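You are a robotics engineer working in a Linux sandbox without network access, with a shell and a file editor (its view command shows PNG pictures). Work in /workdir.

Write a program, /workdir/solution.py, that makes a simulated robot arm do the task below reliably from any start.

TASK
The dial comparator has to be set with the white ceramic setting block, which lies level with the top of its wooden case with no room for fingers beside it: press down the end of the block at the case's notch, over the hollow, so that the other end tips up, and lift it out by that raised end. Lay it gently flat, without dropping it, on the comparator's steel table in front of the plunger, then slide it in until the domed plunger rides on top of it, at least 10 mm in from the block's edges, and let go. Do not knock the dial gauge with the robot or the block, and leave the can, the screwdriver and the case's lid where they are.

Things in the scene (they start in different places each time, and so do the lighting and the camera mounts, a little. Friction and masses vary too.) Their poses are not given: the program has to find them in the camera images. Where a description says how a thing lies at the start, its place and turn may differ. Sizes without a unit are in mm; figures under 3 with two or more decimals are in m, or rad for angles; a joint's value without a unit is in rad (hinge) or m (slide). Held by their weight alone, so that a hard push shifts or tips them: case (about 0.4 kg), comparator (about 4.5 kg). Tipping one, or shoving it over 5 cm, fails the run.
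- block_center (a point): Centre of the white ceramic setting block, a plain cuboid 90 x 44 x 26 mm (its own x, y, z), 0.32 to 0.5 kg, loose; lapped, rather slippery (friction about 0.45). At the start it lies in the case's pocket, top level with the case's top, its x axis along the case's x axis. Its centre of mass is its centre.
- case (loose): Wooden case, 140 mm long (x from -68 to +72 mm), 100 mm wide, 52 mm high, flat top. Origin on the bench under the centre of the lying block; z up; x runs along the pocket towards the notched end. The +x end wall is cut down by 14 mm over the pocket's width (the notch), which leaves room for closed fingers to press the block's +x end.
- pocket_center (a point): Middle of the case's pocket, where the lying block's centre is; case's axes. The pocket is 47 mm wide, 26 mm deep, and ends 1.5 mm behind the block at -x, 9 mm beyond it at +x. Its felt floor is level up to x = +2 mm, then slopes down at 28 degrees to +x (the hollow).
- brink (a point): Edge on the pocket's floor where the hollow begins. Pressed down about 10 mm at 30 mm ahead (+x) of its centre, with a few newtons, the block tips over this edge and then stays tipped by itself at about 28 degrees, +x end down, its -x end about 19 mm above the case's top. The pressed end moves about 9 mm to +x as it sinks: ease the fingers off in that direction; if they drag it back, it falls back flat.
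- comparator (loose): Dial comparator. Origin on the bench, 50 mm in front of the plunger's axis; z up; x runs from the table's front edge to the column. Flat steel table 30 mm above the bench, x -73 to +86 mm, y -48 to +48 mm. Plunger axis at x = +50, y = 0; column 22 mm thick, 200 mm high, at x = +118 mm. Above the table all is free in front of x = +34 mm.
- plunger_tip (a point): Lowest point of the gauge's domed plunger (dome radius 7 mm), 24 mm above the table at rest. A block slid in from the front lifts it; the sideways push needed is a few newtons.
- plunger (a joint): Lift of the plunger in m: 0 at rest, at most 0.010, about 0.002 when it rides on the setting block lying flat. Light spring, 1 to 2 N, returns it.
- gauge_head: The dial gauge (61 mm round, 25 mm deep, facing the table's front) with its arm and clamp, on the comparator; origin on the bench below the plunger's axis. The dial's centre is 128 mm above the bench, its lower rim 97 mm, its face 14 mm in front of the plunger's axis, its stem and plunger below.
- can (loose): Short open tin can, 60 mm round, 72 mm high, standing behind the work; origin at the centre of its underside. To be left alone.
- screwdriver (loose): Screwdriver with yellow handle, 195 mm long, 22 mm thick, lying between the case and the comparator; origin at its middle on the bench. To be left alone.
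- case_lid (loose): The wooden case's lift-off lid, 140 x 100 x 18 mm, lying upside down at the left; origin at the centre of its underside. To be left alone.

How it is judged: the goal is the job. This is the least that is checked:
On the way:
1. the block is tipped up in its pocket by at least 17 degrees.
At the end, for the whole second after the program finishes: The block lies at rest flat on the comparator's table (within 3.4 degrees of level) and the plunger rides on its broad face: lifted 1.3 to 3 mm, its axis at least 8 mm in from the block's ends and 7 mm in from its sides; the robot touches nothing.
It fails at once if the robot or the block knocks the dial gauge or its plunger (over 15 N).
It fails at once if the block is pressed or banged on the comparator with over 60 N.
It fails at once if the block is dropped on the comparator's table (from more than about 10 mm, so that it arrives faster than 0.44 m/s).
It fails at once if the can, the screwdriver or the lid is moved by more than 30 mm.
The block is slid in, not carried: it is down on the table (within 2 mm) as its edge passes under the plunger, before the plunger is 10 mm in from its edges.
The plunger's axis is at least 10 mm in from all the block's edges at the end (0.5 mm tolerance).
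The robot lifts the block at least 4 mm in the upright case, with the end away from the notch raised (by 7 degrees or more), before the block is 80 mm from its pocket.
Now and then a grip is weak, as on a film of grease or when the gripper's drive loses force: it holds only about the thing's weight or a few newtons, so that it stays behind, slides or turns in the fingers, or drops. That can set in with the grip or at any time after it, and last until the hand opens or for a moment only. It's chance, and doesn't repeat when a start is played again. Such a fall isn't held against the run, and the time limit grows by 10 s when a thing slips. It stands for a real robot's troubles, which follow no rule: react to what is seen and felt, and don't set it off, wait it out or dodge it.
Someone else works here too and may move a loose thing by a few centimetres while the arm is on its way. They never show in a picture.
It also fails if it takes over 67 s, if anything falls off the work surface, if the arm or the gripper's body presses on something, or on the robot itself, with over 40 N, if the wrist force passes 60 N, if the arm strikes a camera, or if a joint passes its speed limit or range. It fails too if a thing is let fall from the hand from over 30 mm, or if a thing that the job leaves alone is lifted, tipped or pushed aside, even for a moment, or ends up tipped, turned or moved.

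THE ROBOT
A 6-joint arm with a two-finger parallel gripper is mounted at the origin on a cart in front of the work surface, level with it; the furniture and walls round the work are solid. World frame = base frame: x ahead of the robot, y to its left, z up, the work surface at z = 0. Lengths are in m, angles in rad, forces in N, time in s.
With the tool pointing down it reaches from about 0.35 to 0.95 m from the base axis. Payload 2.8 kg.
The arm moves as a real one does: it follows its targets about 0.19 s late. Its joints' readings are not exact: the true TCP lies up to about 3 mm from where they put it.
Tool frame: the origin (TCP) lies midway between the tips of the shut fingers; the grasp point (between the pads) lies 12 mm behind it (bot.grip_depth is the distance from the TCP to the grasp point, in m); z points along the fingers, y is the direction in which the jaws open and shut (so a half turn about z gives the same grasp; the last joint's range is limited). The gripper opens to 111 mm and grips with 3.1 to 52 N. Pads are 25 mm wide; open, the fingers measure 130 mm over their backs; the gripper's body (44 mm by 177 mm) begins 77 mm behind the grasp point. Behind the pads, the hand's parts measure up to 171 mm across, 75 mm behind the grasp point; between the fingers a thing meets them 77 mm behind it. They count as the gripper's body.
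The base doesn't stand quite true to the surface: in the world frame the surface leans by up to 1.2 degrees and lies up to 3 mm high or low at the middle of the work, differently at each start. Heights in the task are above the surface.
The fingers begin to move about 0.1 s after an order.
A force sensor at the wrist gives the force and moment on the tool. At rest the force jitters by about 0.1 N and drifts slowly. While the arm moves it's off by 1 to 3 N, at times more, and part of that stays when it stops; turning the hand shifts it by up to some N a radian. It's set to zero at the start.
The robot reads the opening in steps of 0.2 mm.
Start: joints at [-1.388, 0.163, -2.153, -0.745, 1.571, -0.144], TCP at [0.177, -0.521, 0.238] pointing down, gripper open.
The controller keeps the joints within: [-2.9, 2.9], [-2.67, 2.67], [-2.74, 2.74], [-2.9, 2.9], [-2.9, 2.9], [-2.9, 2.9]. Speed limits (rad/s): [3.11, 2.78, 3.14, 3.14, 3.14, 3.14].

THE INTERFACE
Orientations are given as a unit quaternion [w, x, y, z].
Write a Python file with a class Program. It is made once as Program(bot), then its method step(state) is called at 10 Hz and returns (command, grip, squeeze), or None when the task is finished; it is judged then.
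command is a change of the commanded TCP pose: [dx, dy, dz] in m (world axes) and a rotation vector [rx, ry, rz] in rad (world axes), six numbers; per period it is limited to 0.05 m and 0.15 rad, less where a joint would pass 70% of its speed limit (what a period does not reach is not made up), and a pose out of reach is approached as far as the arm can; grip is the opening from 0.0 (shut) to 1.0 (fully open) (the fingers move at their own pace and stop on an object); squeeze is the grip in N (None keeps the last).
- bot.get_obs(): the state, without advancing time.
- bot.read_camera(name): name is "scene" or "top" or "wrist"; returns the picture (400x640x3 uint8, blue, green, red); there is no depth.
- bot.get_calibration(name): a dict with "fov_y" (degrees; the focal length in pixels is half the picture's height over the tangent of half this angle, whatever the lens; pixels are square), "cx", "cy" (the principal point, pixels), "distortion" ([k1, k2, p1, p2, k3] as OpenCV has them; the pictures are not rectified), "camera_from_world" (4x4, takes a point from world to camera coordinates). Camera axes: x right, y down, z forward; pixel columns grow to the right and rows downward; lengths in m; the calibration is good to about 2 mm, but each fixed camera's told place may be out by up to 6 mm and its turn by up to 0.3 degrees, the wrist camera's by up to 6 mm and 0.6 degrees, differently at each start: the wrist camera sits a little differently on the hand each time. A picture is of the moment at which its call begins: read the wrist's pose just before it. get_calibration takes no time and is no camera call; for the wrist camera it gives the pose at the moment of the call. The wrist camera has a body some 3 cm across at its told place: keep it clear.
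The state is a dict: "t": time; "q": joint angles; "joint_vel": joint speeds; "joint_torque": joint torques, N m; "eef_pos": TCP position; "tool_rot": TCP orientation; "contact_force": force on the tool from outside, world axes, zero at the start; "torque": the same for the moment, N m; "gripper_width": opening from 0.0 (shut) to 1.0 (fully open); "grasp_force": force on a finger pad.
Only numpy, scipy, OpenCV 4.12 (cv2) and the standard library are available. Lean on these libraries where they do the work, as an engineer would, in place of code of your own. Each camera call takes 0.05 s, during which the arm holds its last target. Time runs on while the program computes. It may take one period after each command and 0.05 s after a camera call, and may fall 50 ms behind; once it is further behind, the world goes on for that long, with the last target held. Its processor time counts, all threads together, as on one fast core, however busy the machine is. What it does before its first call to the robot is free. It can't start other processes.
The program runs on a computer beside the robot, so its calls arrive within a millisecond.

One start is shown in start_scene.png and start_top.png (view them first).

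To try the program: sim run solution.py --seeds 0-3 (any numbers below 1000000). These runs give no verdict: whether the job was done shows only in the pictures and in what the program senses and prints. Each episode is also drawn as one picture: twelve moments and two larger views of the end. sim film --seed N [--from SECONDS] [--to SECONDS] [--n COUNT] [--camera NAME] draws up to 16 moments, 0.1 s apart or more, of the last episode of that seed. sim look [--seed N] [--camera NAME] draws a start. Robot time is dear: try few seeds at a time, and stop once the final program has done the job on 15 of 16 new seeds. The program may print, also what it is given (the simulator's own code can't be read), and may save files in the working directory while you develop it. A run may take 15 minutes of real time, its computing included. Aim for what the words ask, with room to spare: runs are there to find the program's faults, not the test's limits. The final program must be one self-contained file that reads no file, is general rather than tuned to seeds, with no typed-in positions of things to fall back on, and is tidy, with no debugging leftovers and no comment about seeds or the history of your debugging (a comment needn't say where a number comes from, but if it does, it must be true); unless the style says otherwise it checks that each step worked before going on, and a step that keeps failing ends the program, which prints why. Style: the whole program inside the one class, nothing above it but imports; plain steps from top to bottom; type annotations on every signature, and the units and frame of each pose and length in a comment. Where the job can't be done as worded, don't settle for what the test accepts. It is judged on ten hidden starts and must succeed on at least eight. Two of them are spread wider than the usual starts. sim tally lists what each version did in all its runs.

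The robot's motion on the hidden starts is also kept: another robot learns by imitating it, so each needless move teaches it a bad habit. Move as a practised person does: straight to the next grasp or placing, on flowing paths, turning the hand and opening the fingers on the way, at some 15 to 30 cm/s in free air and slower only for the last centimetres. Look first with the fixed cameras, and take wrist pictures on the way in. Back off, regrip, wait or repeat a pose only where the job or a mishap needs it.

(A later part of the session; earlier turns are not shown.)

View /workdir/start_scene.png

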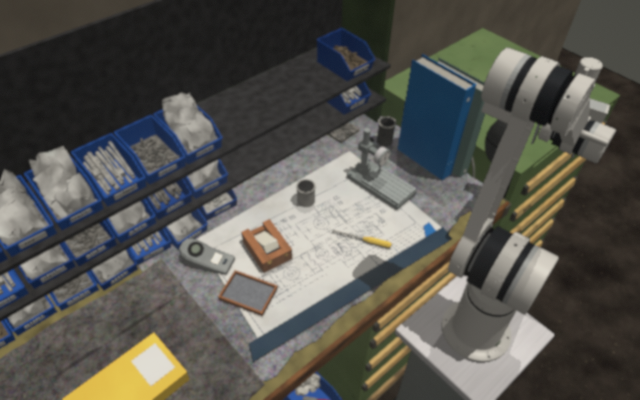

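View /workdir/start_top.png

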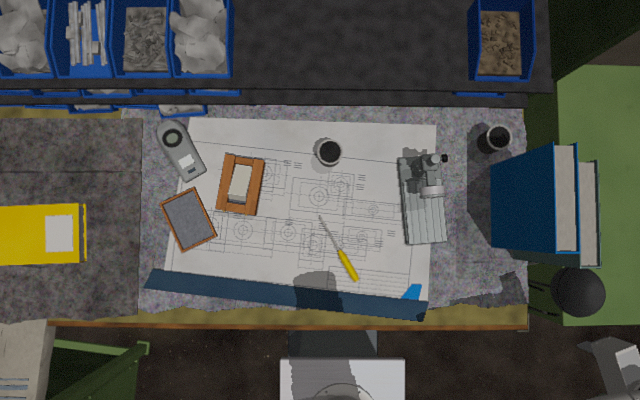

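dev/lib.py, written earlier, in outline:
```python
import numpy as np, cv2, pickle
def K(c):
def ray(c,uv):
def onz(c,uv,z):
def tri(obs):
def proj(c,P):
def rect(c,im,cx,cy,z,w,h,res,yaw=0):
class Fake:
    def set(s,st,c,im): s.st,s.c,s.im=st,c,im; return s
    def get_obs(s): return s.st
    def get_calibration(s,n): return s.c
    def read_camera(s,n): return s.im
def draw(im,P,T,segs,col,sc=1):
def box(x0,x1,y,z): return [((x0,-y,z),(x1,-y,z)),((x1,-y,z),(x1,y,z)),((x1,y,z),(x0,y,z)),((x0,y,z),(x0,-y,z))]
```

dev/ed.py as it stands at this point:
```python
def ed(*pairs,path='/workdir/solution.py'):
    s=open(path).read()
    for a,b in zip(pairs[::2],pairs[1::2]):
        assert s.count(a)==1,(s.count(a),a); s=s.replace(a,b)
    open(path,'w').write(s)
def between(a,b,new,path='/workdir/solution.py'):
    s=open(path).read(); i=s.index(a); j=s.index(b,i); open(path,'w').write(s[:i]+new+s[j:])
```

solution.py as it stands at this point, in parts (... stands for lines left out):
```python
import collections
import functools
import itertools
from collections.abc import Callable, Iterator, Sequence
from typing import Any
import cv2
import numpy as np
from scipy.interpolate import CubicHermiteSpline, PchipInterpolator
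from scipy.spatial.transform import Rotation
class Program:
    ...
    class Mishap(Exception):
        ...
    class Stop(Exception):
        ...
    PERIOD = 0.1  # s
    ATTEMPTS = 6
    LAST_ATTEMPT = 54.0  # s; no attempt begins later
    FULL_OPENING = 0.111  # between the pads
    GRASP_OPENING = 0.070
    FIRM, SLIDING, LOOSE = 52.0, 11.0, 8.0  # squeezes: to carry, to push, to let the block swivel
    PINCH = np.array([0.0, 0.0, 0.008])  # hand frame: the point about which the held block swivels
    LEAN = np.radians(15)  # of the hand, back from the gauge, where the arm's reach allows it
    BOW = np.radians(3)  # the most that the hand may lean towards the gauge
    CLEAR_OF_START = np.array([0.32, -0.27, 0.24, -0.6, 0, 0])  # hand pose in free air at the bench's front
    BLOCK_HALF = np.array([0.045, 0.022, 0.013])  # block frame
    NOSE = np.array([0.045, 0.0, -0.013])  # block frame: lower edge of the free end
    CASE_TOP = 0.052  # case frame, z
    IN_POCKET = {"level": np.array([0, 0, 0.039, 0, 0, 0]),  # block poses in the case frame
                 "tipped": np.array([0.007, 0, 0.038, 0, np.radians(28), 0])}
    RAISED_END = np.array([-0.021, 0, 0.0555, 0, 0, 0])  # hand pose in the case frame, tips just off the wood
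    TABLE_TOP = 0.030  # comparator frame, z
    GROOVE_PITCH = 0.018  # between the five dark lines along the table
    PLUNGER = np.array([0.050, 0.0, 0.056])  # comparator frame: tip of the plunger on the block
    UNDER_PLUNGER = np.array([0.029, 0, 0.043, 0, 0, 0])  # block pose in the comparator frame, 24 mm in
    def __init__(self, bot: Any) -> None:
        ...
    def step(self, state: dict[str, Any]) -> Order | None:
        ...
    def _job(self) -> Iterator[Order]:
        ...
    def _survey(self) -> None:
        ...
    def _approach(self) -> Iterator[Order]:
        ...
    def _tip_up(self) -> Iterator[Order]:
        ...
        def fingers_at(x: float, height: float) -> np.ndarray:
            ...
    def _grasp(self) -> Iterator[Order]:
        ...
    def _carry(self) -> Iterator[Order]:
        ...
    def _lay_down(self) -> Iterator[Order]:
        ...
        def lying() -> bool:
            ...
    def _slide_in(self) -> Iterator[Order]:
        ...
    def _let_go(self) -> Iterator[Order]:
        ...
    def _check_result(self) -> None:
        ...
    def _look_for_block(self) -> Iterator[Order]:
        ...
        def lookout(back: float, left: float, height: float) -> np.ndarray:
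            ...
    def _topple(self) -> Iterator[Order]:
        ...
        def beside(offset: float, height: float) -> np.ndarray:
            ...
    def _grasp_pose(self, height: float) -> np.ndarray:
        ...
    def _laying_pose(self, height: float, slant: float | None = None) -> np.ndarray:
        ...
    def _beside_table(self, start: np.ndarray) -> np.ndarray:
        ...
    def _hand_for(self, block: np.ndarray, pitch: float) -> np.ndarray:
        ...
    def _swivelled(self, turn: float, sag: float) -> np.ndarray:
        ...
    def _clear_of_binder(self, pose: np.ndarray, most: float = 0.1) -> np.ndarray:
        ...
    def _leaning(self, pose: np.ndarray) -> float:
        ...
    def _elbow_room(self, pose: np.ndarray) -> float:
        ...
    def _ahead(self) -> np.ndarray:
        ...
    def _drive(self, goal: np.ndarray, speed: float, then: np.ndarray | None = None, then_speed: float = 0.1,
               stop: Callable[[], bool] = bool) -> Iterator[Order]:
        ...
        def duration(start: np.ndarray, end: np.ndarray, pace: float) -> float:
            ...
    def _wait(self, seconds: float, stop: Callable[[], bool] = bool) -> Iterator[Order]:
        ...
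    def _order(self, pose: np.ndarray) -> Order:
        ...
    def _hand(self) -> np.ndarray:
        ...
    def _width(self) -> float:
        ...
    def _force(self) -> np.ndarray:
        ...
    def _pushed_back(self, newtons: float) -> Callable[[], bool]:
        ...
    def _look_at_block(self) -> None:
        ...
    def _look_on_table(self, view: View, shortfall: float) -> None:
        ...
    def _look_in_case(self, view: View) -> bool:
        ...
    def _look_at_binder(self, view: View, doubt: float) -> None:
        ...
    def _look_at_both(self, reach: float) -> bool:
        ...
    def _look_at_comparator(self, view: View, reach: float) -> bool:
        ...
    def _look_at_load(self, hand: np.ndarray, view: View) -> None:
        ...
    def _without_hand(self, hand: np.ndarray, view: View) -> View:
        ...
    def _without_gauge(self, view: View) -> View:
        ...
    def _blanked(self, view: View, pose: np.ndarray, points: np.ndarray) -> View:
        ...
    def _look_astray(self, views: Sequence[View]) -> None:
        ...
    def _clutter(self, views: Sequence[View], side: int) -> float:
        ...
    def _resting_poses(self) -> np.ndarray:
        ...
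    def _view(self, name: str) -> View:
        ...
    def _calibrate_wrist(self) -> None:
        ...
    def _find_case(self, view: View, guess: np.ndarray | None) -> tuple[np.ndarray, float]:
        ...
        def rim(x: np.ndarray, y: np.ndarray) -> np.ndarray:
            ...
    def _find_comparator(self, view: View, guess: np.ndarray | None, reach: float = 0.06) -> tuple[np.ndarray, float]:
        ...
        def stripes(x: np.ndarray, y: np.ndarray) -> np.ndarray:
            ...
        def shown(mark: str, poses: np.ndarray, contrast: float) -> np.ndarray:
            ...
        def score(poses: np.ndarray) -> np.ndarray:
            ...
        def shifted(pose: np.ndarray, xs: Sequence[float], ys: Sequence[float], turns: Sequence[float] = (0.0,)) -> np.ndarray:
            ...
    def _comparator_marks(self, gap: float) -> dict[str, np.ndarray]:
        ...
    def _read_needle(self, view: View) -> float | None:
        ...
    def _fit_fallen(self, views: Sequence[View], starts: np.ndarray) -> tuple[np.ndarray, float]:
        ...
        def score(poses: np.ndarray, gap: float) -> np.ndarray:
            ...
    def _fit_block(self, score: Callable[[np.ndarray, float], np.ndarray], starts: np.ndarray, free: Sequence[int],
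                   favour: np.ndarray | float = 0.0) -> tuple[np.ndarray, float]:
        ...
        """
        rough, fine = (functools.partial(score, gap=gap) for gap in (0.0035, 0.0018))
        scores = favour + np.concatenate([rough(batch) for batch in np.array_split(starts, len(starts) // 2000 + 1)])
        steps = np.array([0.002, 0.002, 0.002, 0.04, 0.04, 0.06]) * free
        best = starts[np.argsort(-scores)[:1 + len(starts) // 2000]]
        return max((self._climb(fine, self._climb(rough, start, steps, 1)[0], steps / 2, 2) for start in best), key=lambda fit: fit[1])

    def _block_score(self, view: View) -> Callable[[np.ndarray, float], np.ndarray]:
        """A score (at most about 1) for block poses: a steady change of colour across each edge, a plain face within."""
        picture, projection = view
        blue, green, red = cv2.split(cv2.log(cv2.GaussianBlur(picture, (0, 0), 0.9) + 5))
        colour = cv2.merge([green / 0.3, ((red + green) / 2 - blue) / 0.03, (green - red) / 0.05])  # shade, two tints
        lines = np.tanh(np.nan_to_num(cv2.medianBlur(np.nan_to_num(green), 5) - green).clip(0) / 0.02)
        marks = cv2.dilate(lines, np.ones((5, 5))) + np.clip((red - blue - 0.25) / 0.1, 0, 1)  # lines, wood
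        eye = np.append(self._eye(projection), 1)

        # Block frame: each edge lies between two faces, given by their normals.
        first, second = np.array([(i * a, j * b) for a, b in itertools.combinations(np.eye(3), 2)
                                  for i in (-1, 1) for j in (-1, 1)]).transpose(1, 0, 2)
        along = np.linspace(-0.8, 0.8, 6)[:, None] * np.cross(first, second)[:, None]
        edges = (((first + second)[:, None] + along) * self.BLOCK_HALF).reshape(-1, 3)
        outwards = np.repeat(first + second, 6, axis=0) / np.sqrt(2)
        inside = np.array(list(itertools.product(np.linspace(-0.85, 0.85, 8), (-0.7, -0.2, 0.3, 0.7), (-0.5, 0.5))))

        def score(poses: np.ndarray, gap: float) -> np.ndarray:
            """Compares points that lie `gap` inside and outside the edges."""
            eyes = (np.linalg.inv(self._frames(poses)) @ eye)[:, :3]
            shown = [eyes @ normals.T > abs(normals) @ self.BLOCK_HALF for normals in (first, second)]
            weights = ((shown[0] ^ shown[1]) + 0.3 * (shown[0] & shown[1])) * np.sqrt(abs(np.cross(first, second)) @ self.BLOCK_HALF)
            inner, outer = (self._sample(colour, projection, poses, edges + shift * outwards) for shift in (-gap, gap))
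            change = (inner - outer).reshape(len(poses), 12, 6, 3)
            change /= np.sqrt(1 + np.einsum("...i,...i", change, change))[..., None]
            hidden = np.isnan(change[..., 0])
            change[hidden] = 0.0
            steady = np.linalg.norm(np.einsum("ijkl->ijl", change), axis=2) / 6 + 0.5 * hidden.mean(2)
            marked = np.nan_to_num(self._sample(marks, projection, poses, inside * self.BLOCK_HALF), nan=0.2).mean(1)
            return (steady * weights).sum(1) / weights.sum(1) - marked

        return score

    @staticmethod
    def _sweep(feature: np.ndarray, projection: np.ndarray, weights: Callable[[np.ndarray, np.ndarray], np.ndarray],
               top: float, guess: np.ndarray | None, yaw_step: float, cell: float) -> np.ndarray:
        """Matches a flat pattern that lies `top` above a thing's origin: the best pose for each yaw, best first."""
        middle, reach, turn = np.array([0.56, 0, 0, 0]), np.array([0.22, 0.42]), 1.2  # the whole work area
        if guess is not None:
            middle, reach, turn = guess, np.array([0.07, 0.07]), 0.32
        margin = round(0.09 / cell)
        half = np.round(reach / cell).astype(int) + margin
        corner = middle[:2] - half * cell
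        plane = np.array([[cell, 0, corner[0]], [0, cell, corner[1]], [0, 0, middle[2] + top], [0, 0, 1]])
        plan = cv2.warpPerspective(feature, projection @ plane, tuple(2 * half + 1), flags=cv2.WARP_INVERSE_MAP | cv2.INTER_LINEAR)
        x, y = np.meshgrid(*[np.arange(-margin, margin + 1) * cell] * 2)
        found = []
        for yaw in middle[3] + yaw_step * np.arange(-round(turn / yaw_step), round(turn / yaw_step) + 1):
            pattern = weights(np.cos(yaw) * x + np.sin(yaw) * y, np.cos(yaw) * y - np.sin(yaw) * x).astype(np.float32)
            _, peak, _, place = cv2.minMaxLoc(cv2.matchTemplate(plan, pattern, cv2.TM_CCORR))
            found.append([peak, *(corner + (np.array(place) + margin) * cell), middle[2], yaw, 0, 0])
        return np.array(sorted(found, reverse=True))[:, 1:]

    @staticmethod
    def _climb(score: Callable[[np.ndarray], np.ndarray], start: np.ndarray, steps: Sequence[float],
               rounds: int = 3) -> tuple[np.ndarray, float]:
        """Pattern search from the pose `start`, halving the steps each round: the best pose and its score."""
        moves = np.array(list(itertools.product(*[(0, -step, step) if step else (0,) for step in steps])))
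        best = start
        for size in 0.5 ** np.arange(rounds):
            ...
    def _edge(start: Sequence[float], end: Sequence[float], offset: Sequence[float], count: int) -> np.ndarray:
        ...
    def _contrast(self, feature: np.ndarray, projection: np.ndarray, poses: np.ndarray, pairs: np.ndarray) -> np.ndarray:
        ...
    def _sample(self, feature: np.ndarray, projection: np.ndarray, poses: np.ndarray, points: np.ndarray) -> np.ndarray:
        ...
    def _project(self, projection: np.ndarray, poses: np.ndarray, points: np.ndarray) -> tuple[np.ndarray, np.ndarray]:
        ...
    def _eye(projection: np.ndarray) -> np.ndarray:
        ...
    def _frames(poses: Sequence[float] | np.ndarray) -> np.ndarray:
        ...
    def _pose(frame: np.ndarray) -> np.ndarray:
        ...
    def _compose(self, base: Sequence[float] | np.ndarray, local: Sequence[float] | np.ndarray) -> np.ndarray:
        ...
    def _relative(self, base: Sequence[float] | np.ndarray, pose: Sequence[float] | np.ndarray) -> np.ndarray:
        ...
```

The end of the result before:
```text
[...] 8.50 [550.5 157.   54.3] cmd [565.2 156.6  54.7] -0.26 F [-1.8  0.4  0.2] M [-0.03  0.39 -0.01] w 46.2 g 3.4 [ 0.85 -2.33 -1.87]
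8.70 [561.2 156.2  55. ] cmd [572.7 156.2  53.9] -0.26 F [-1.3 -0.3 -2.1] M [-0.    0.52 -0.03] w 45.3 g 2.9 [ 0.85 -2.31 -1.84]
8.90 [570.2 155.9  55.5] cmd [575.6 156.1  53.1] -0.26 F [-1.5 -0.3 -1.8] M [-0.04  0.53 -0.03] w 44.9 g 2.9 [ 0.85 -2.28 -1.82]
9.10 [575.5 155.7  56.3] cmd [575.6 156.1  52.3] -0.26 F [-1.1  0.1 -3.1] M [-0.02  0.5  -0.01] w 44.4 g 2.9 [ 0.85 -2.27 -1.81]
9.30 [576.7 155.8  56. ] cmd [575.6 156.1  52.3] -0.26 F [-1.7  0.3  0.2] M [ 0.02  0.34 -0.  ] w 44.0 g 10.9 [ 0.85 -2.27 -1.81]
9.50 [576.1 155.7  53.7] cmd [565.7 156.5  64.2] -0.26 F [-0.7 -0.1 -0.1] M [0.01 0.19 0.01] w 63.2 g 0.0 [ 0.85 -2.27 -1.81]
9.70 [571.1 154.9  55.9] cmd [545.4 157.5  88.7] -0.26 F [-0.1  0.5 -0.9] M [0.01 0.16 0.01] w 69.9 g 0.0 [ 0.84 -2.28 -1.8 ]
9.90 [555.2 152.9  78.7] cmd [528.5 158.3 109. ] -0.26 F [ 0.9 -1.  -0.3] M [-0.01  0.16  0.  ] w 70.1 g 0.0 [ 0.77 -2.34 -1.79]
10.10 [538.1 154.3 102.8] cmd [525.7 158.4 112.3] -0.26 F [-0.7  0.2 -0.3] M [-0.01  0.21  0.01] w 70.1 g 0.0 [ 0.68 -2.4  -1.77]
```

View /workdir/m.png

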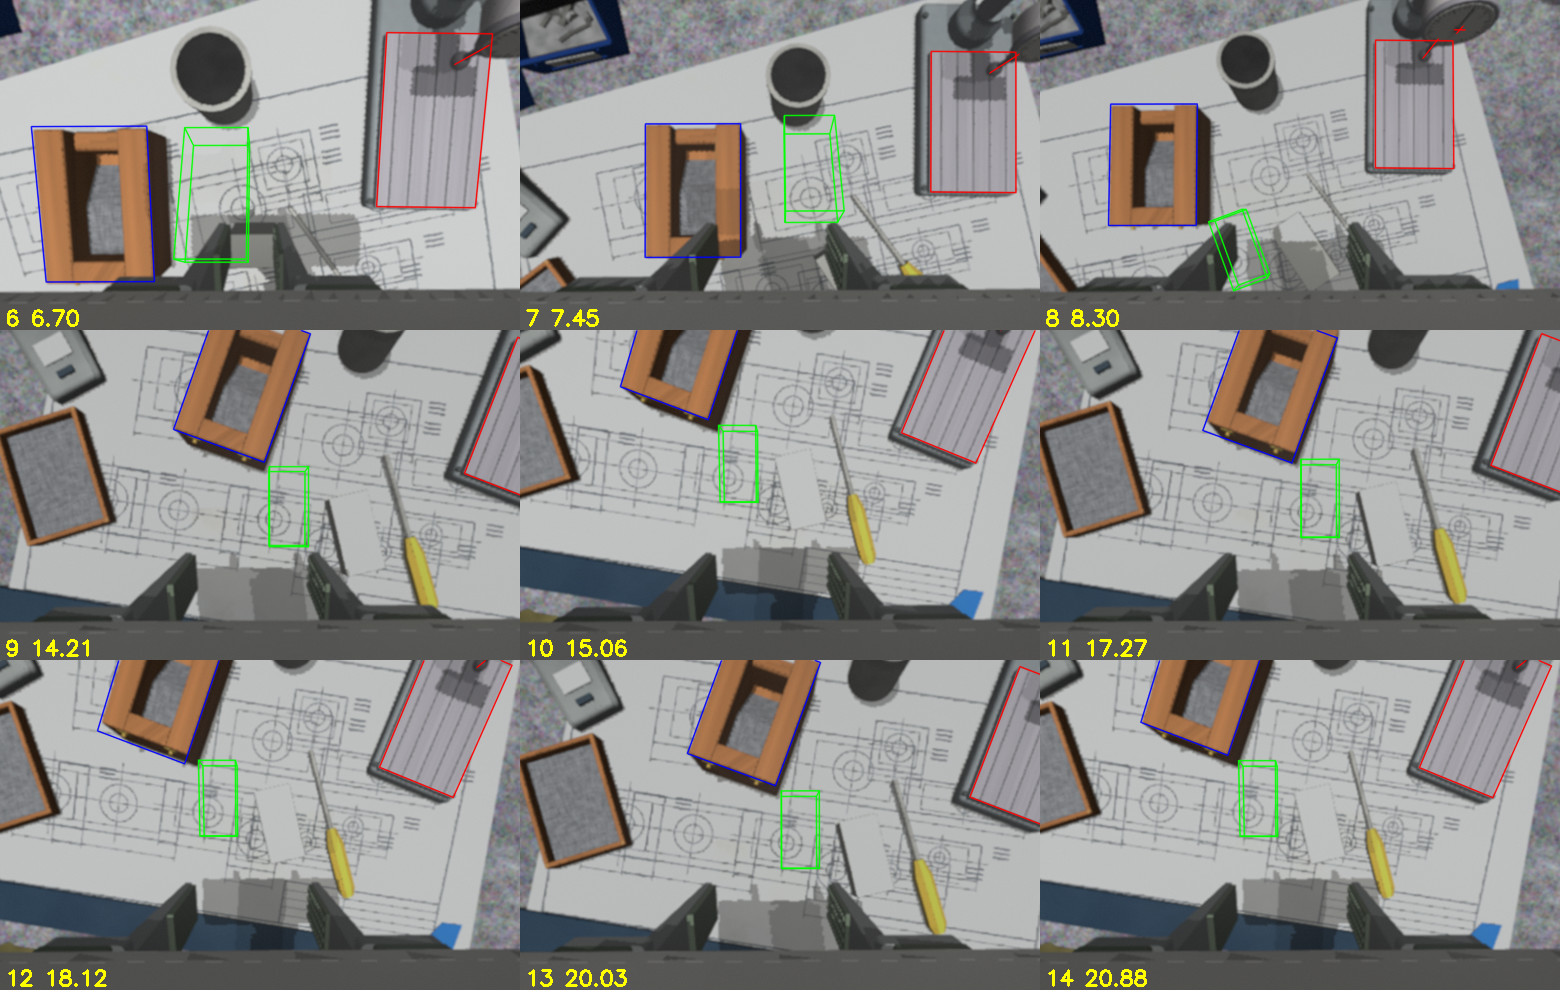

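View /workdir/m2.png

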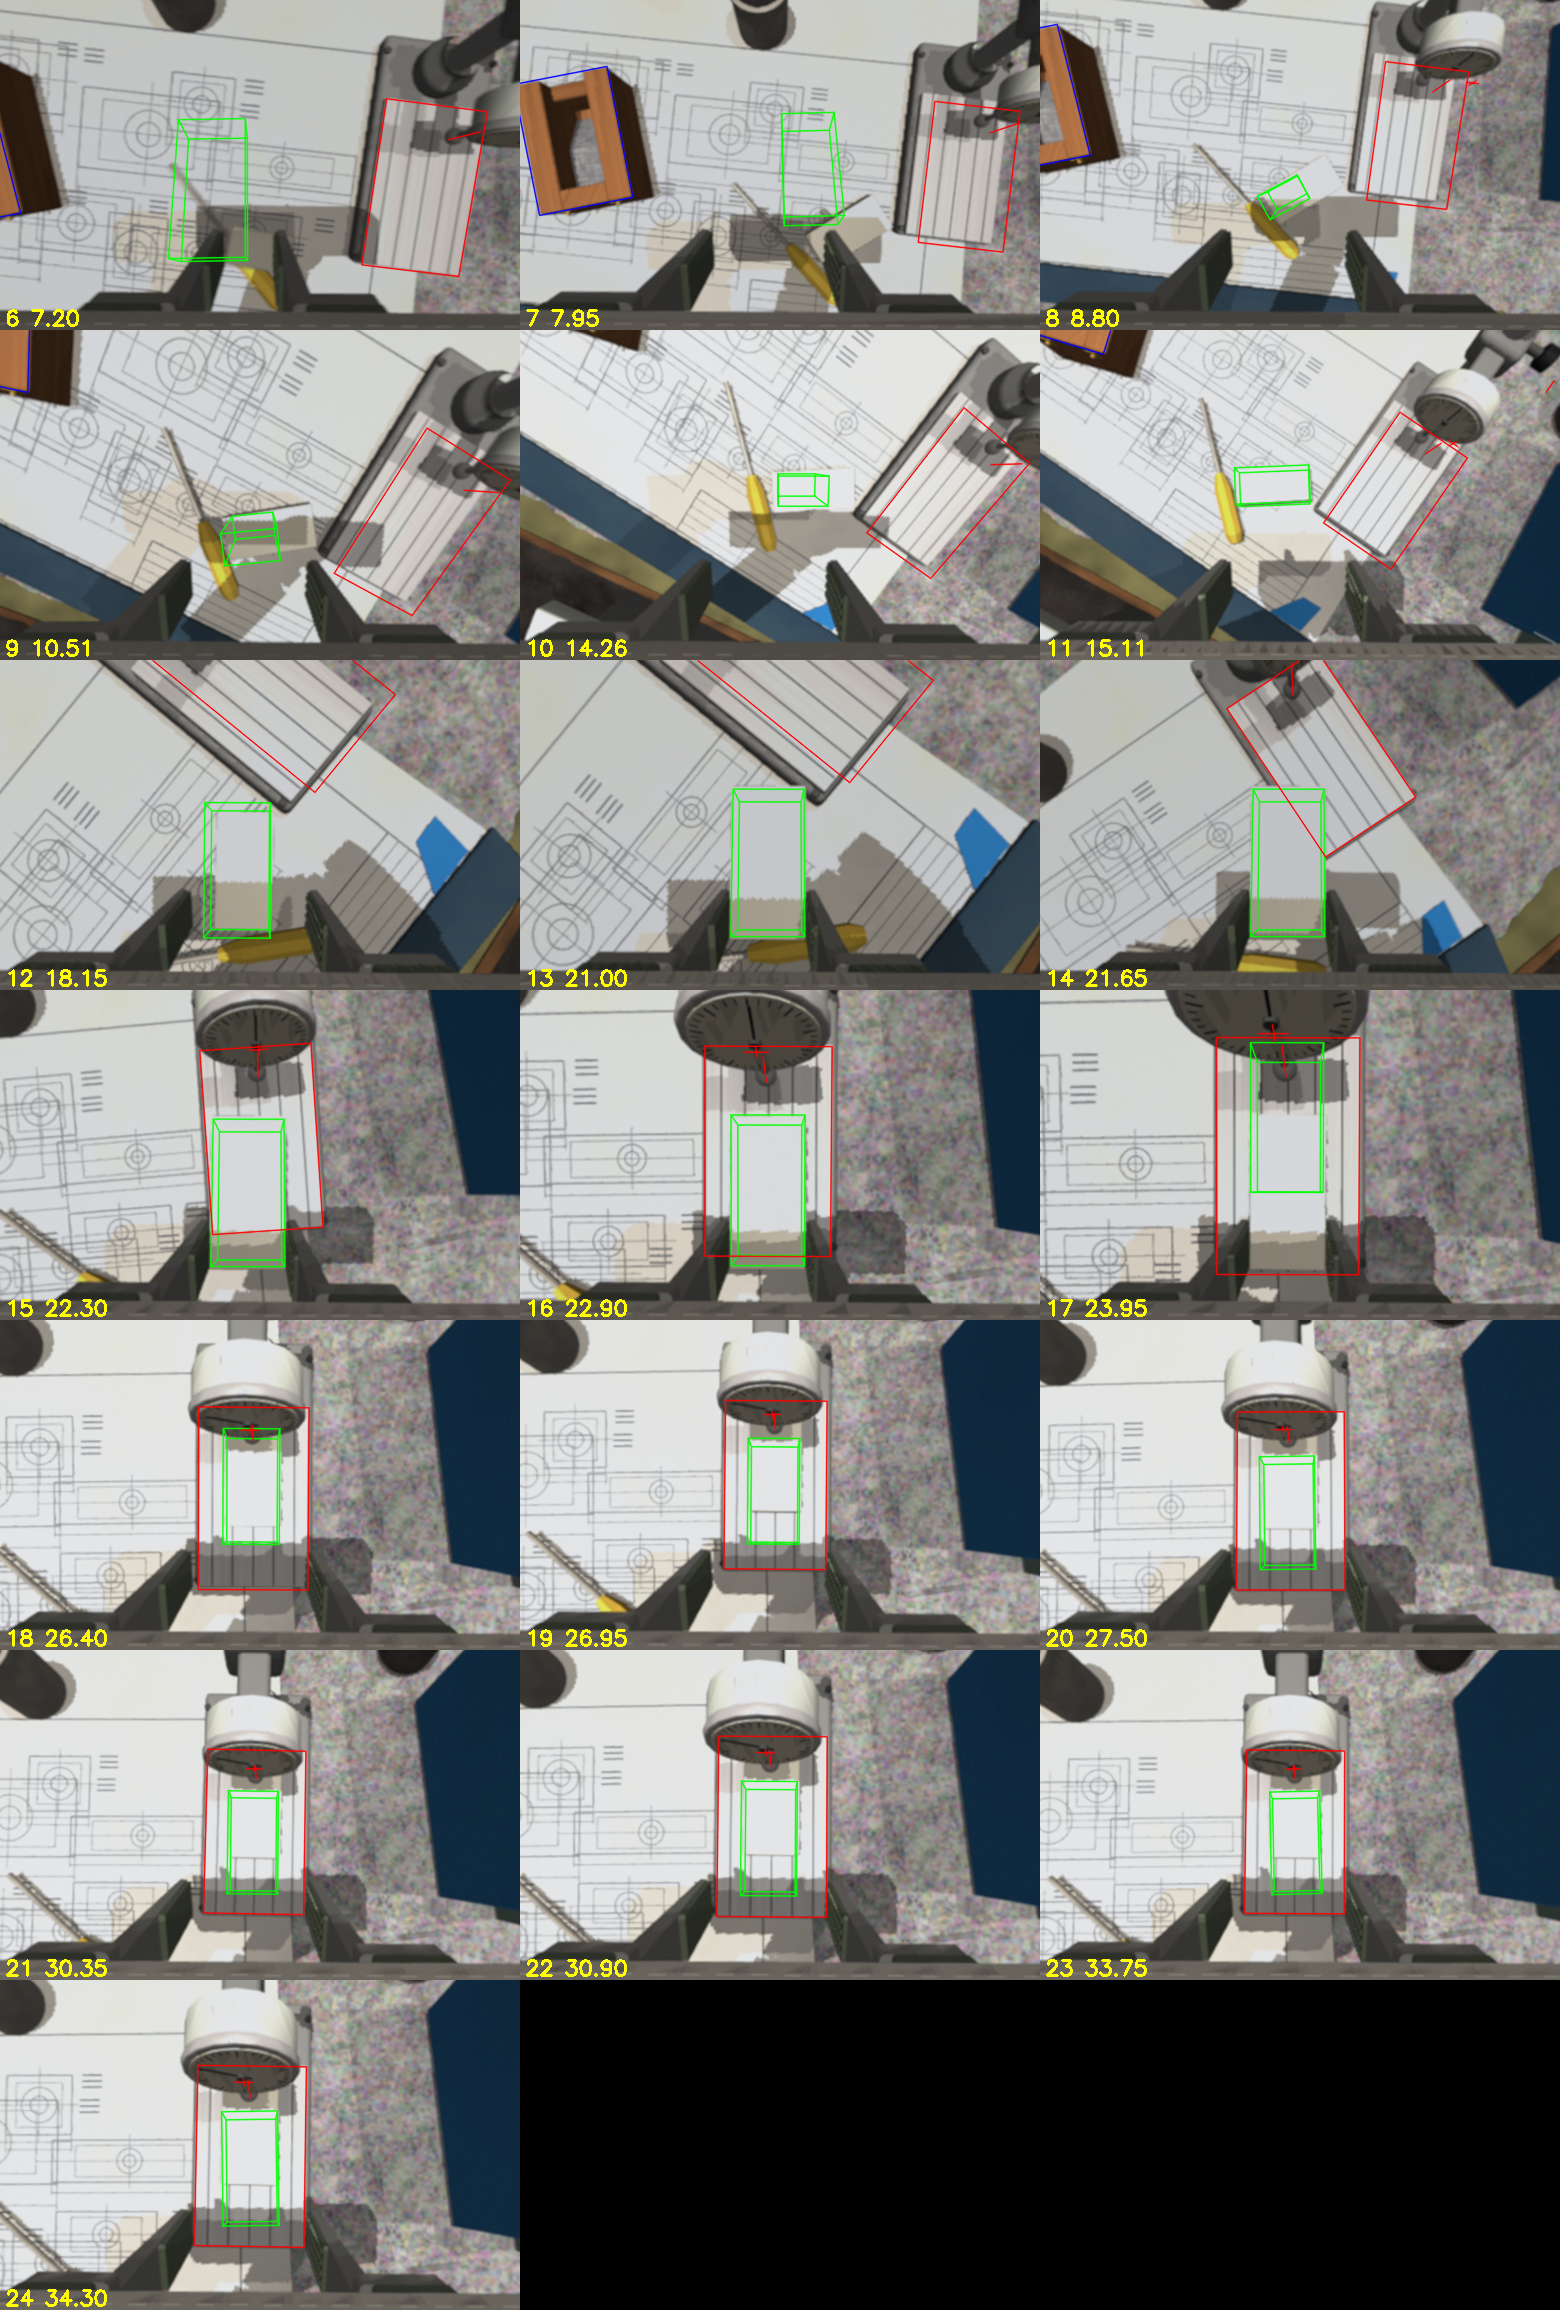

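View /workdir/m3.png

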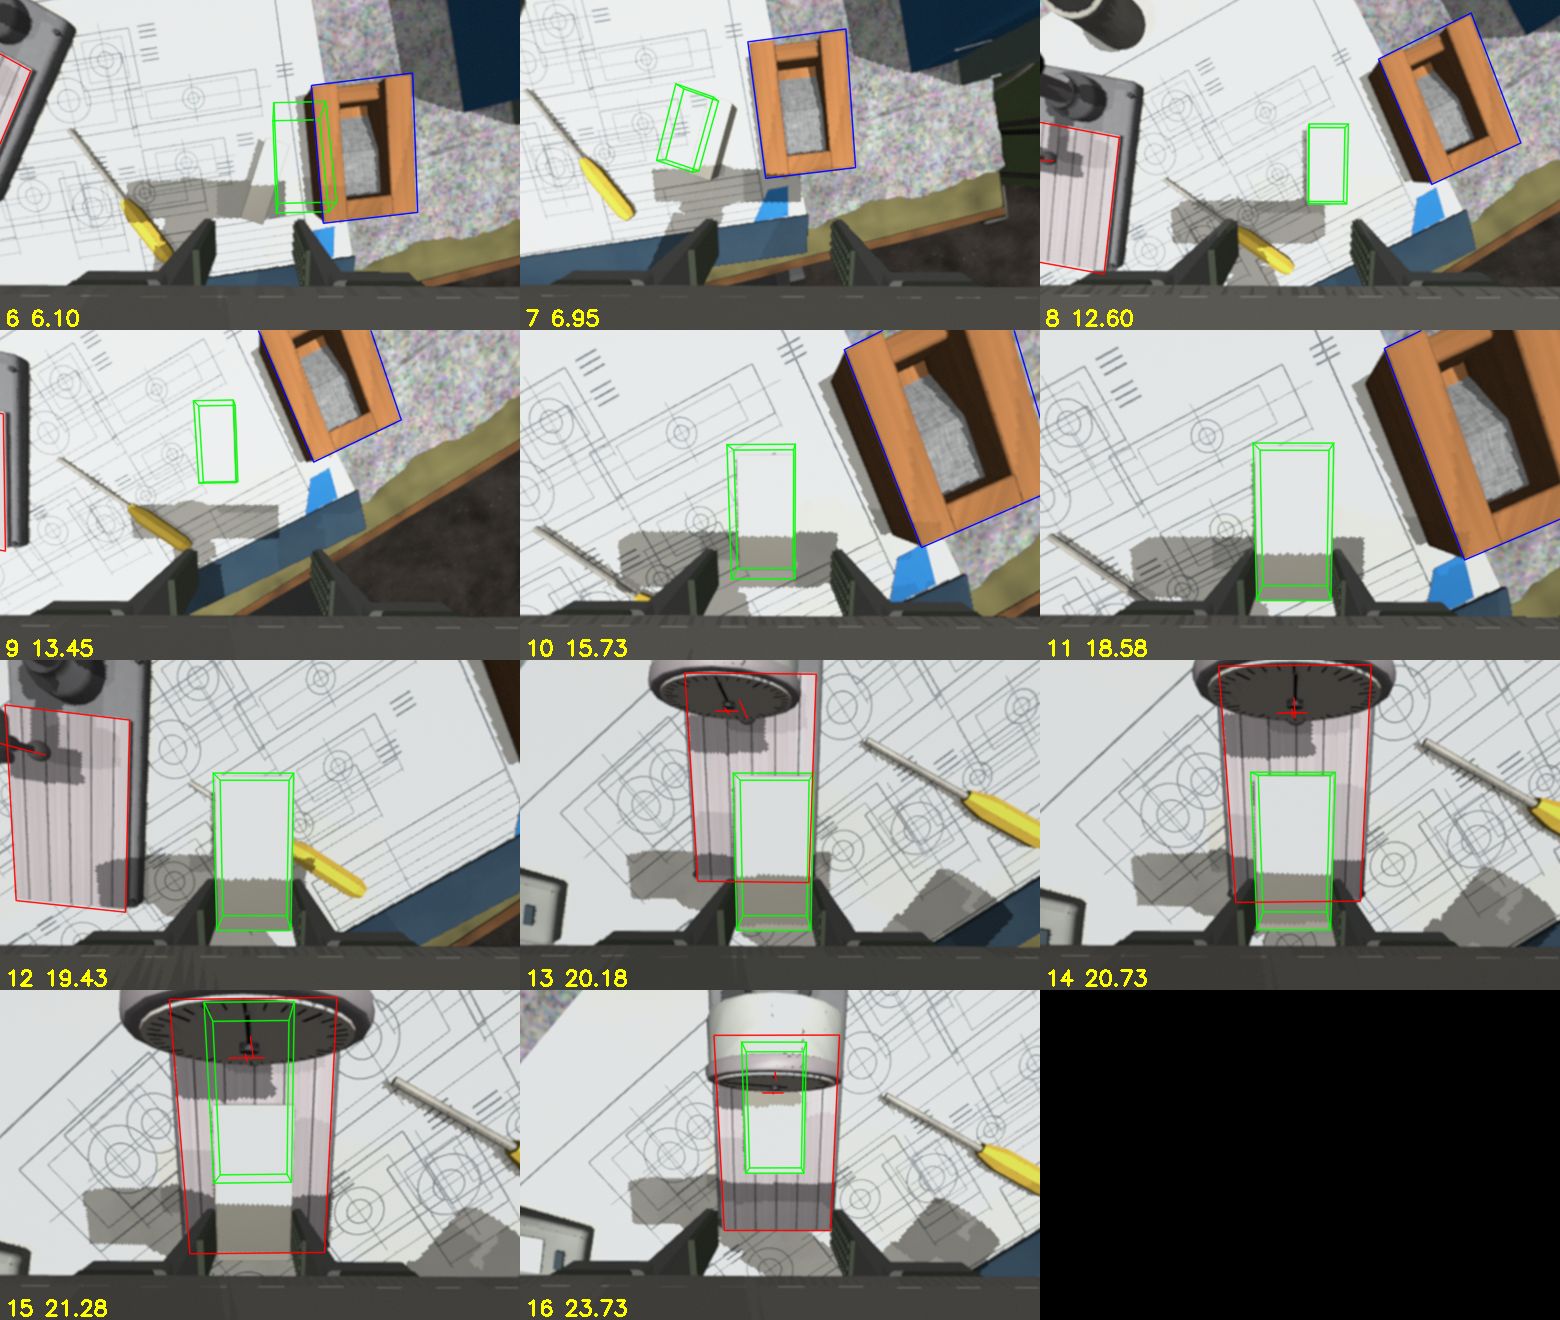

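```bash
cd /workdir; cat > dev/bench.py <<'E'
from lib import *
import sys,time,itertools; sys.path.insert(0,'/workdir')
from solution import Program
cv2.setNumThreads(1)
f=Fake();g=Program(f)
def V(p,i,hand=True):
    x=p[i];f.set(*x[1:4]);g.state=x[1];g.mount_error=x[4]['mount'];v=g._view('wrist')
    return g._without_gauge(g._without_hand(g._hand(),v) if hand else v)
FIN=[];HAND=[];DROP=[]
for r in (4,5,6,7,9,10,12,13,14,17,18,20,21,22):
    log,p=load(r);i=next(i for i in range(6,len(p)) if p[i][4]['held'] is None and p[i-1][4]['held'] is not None and abs(p[i][4]['block'][2]-.043)<.015 and np.linalg.norm((p[i][4]['block']-p[i][4]['comp'])[:2])<.04)
    e=p[i][4];g.comparator=e['comp'];last=g._relative(g.comparator,e['block'])*[1,1,0,1,0,0]+[0,0,.043,0,0,0]
    sh=np.arange(-.006,.06,.001);FIN.append((r,V(p,i),sh,np.array([[g._compose(g.comparator,last-[s,y,0,0,0,0]) for y in(-.002,-.001,0,.001,.002)] for s in sh])))
    for j in range(i-4,i-1):
        if p[j][4]['held'] is None or r in(17,21):continue
        g.comparator=p[j+1][4]['comp'];v=V(p,j,False);g.held=p[j][4]['held']
        near=np.array([g._swivelled(t,s) for t in(-.05,0,.05) for s in(-.001,0,.001)]);far=np.array([g._swivelled(t,s) for t in np.arange(.4,1.3,.04) for s in(-.004,0,.004,.008)])
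        HAND.append((r,(v[0],v[1]@g._frames(g._hand())),near,far))
log,p=load(17)
for j in (6,7):
    g.comparator=p[j+1][4]['comp'];v=V(p,j,False);g.held=p[7][4]['held']
    HAND.append((17,(v[0],v[1]@g._frames(g._hand())),np.array([g._swivelled(t,s) for t in(-.05,0,.05) for s in(-.001,0,.001)]),p[5][4]['held'][None]))
for r,ii,c,ci in ((19,(9,10),(.5,.06),9),(19,(7,8),(.5,.06),9),(20,(6,7),(.42,-.14),7),(20,(8,9),(.4378,-.1054),9),(22,(7,8),(.447,-.081),15),(22,(10,11),(.447,-.081),15)):
    log,p=load(r);g.comparator=p[ci][4]['comp'];g.case=p[6][4]['case'];g.block=np.r_[c,0,0,0,0]+[.013,-.021,0,0,0,0]
    DROP.append((r,[V(p,i) for i in ii],g._resting_poses(),g.comparator))
def run(drop=True):
    o=[]
    for r,v,sh,P in FIN:
        s=g._block_score(v)(P.reshape(-1,6),.002).reshape(len(sh),-1).max(1);o.append((r,round(sh[s.argmax()]*1e3),round(s[sh<.007].max()-s[sh>.011].max(),2)))
    print('final',*[f'{r}:{a}/{b:.2f}' for r,a,b in o])
    o=[]
    for r,v,a,b in HAND:
        sc=g._block_score(v);o.append((r,sc(a,.002).max(),sc(b,.002).max()))
    o=np.array(o);print('hand margin',np.sort(o[:,1]-o[:,2])[:6].round(2),'true min',o[:,1].min().round(2),'turned',o[-2:,1:].round(2).ravel())
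    if drop:
      T=[]
      for r,vs,P,g.comparator in DROP:
        t=time.process_time();b,q=g._fit_fallen(vs,P);print(r,b.round(3),round(q,2),round(time.process_time()-t,1))
        for v in vs:
            im=np.nan_to_num(v[0]).astype('uint8');draw(im,v[1],g._frames(b),BLOCK,(0,255,0));T.append(im[40:300,130:530])
      cv2.imwrite('/workdir/m.png',np.vstack([np.hstack(T[i:i+4]) for i in (0,4,8)]))
if __name__=='__main__': run()
E
cat > dev/e8.py <<'E'
from ed import *
between('    def _block_score','    @staticmethod\n    def _sweep','''    def _block_score(self, view: View) -> Callable[[np.ndarray, float], np.ndarray]:
        """A score (at most 1) for block poses.

        The block can be as white as the paper, so what counts is that the look of the picture changes
        steadily across each edge, that this change stops at the corners (a shadow's runs on), and that
        no lines or wood show within the outline.
        """
        picture, projection = view
        blue, green, red = cv2.split(cv2.log(cv2.GaussianBlur(picture, (0, 0), 0.8) + 5))
        known = np.nan_to_num(green)
        lines = np.tanh((cv2.medianBlur(known, 5) - known - 0.005).clip(0) / S[0])
        marks = cv2.dilate(lines, np.ones((3, 3))) + np.clip((red - blue - 0.25) / 0.1, 0, 1)
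        look = cv2.merge([green / S[1], ((red + green) / 2 - blue) / S[2], (green - red) / S[2], S[3] * cv2.blur(lines, (3, 3))])
        eye = np.append(self._eye(projection), 1)

        # Block frame: each edge lies between two faces, given by their normals.
        first, second = np.array([(i * a, j * b) for a, b in itertools.combinations(np.eye(3), 2)
                                  for i in (-1, 1) for j in (-1, 1)]).transpose(1, 0, 2)
        along = np.cross(first, second)
        halves = abs(along) @ self.BLOCK_HALF
        places = np.c_[np.outer(halves, np.linspace(-0.8, 0.8, 6)), -halves - 0.008, halves + 0.008]  # the last two: past the corners
        edges = (((first + second) * self.BLOCK_HALF)[:, None] + places[..., None] * along[:, None]).reshape(-1, 3)
        outwards = np.repeat(first + second, 8, axis=0) / np.sqrt(2)
        inside = np.array(list(itertools.product(np.linspace(-0.9, 0.9, 8), (-0.78, -0.4, 0, 0.4, 0.78), (-0.5, 0.5))))

        def score(poses: np.ndarray, gap: float) -> np.ndarray:
            """Compares points that lie `gap` inside and outside the edges."""
            eyes = (np.linalg.inv(self._frames(poses)) @ eye)[:, :3]
            shown = [eyes @ normals.T > abs(normals) @ self.BLOCK_HALF for normals in (first, second)]
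            weights = ((shown[0] ^ shown[1]) + 0.3 * (shown[0] & shown[1])) * np.sqrt(halves)
            inner, outer = (self._sample(look, projection, poses, edges + shift * outwards) for shift in (-gap, gap))
            change = (inner - outer).reshape(len(poses), 12, 8, 4)
            change /= np.sqrt(1 + np.einsum("...i,...i", change, change))[..., None]
            hidden = np.isnan(change[..., 0])
            change[hidden] = 0.0
            across, beyond = (np.einsum("ijkl->ijl", part) / part.shape[2] for part in np.split(change, [6], axis=2))
            steady = np.sqrt(np.einsum("...i,...i", across, across)) - S[4] * np.einsum("...i,...i", across, beyond).clip(0)
            marked = np.nan_to_num(self._sample(marks, projection, poses, inside * self.BLOCK_HALF), nan=0.1).mean(1)
            return ((steady + S[5] * hidden[..., :6].mean(2)) * weights).sum(1) / weights.sum(1) - S[6] * marked

        return score

''')
ed('\n\nclass Program','\nS=[.02,.06,.02,3,.8,.4,1.5]\n\nclass Program')
E
OMP_NUM_THREADS=1 python3 dev/bench.py; python3 dev/e8.py; OMP_NUM_THREADS=1 python3 dev/bench.py
```

View /workdir/m.png

```text
final 4:-2/0.28 5:0/0.22 6:3/0.26 7:2/0.11 9:-2/0.20 10:0/0.25 12:0/0.12 13:0/0.20 14:-2/0.26 17:-3/0.30 18:0/0.24 20:7/0.20 21:4/0.04 22:15/-0.06
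hand margin [0.03 0.07 0.11 0.12 0.17 0.19] true min 0.46 turned [0.51 0.08 0.55 0.27]
19 [0.46  0.046 0.013 0.294 0.    0.   ] 0.28 1.5
19 [ 0.415 -0.047  0.022  0.783  0.     1.571] 0.34 1.6
20 [ 0.418 -0.135  0.024 -0.584  0.04   1.631] 0.44 1.6
20 [ 0.545 -0.203  0.018 -0.105  0.     1.571] 0.36 1.7
22 [ 0.389 -0.196  0.012 -0.125  0.     0.   ] 0.37 1.5
22 [ 0.447 -0.081  0.012 -1.052  0.     0.   ] 0.58 1.5
final 4:0/0.27 5:50/-0.00 6:-2/0.13 7:4/0.07 9:-3/0.15 10:0/0.01 12:1/0.20 13:-3/0.09 14:-2/0.15 17:-5/0.06 18:1/0.22 20:3/0.17 21:5/0.04 22:3/0.13
hand margin [0.07 0.09 0.11 0.12 0.13 0.13] true min 0.43 turned [0.64 0.23 0.7  0.29]
19 [0.461 0.046 0.013 0.304 0.    0.   ] 0.61 1.8
19 [ 0.457  0.049  0.045 -1.062  1.56   0.   ] 0.36 2.1
20 [ 0.419 -0.135  0.018 -0.573  0.     1.571] 0.54 1.9
20 [ 0.435 -0.102  0.009 -0.574  0.     0.   ] 0.56 2.0
22 [ 0.39  -0.194  0.021 -0.025  0.     1.571] 0.46 2.0
22 [ 0.447 -0.08   0.012 -1.052  0.     0.   ] 0.71 2.0
```

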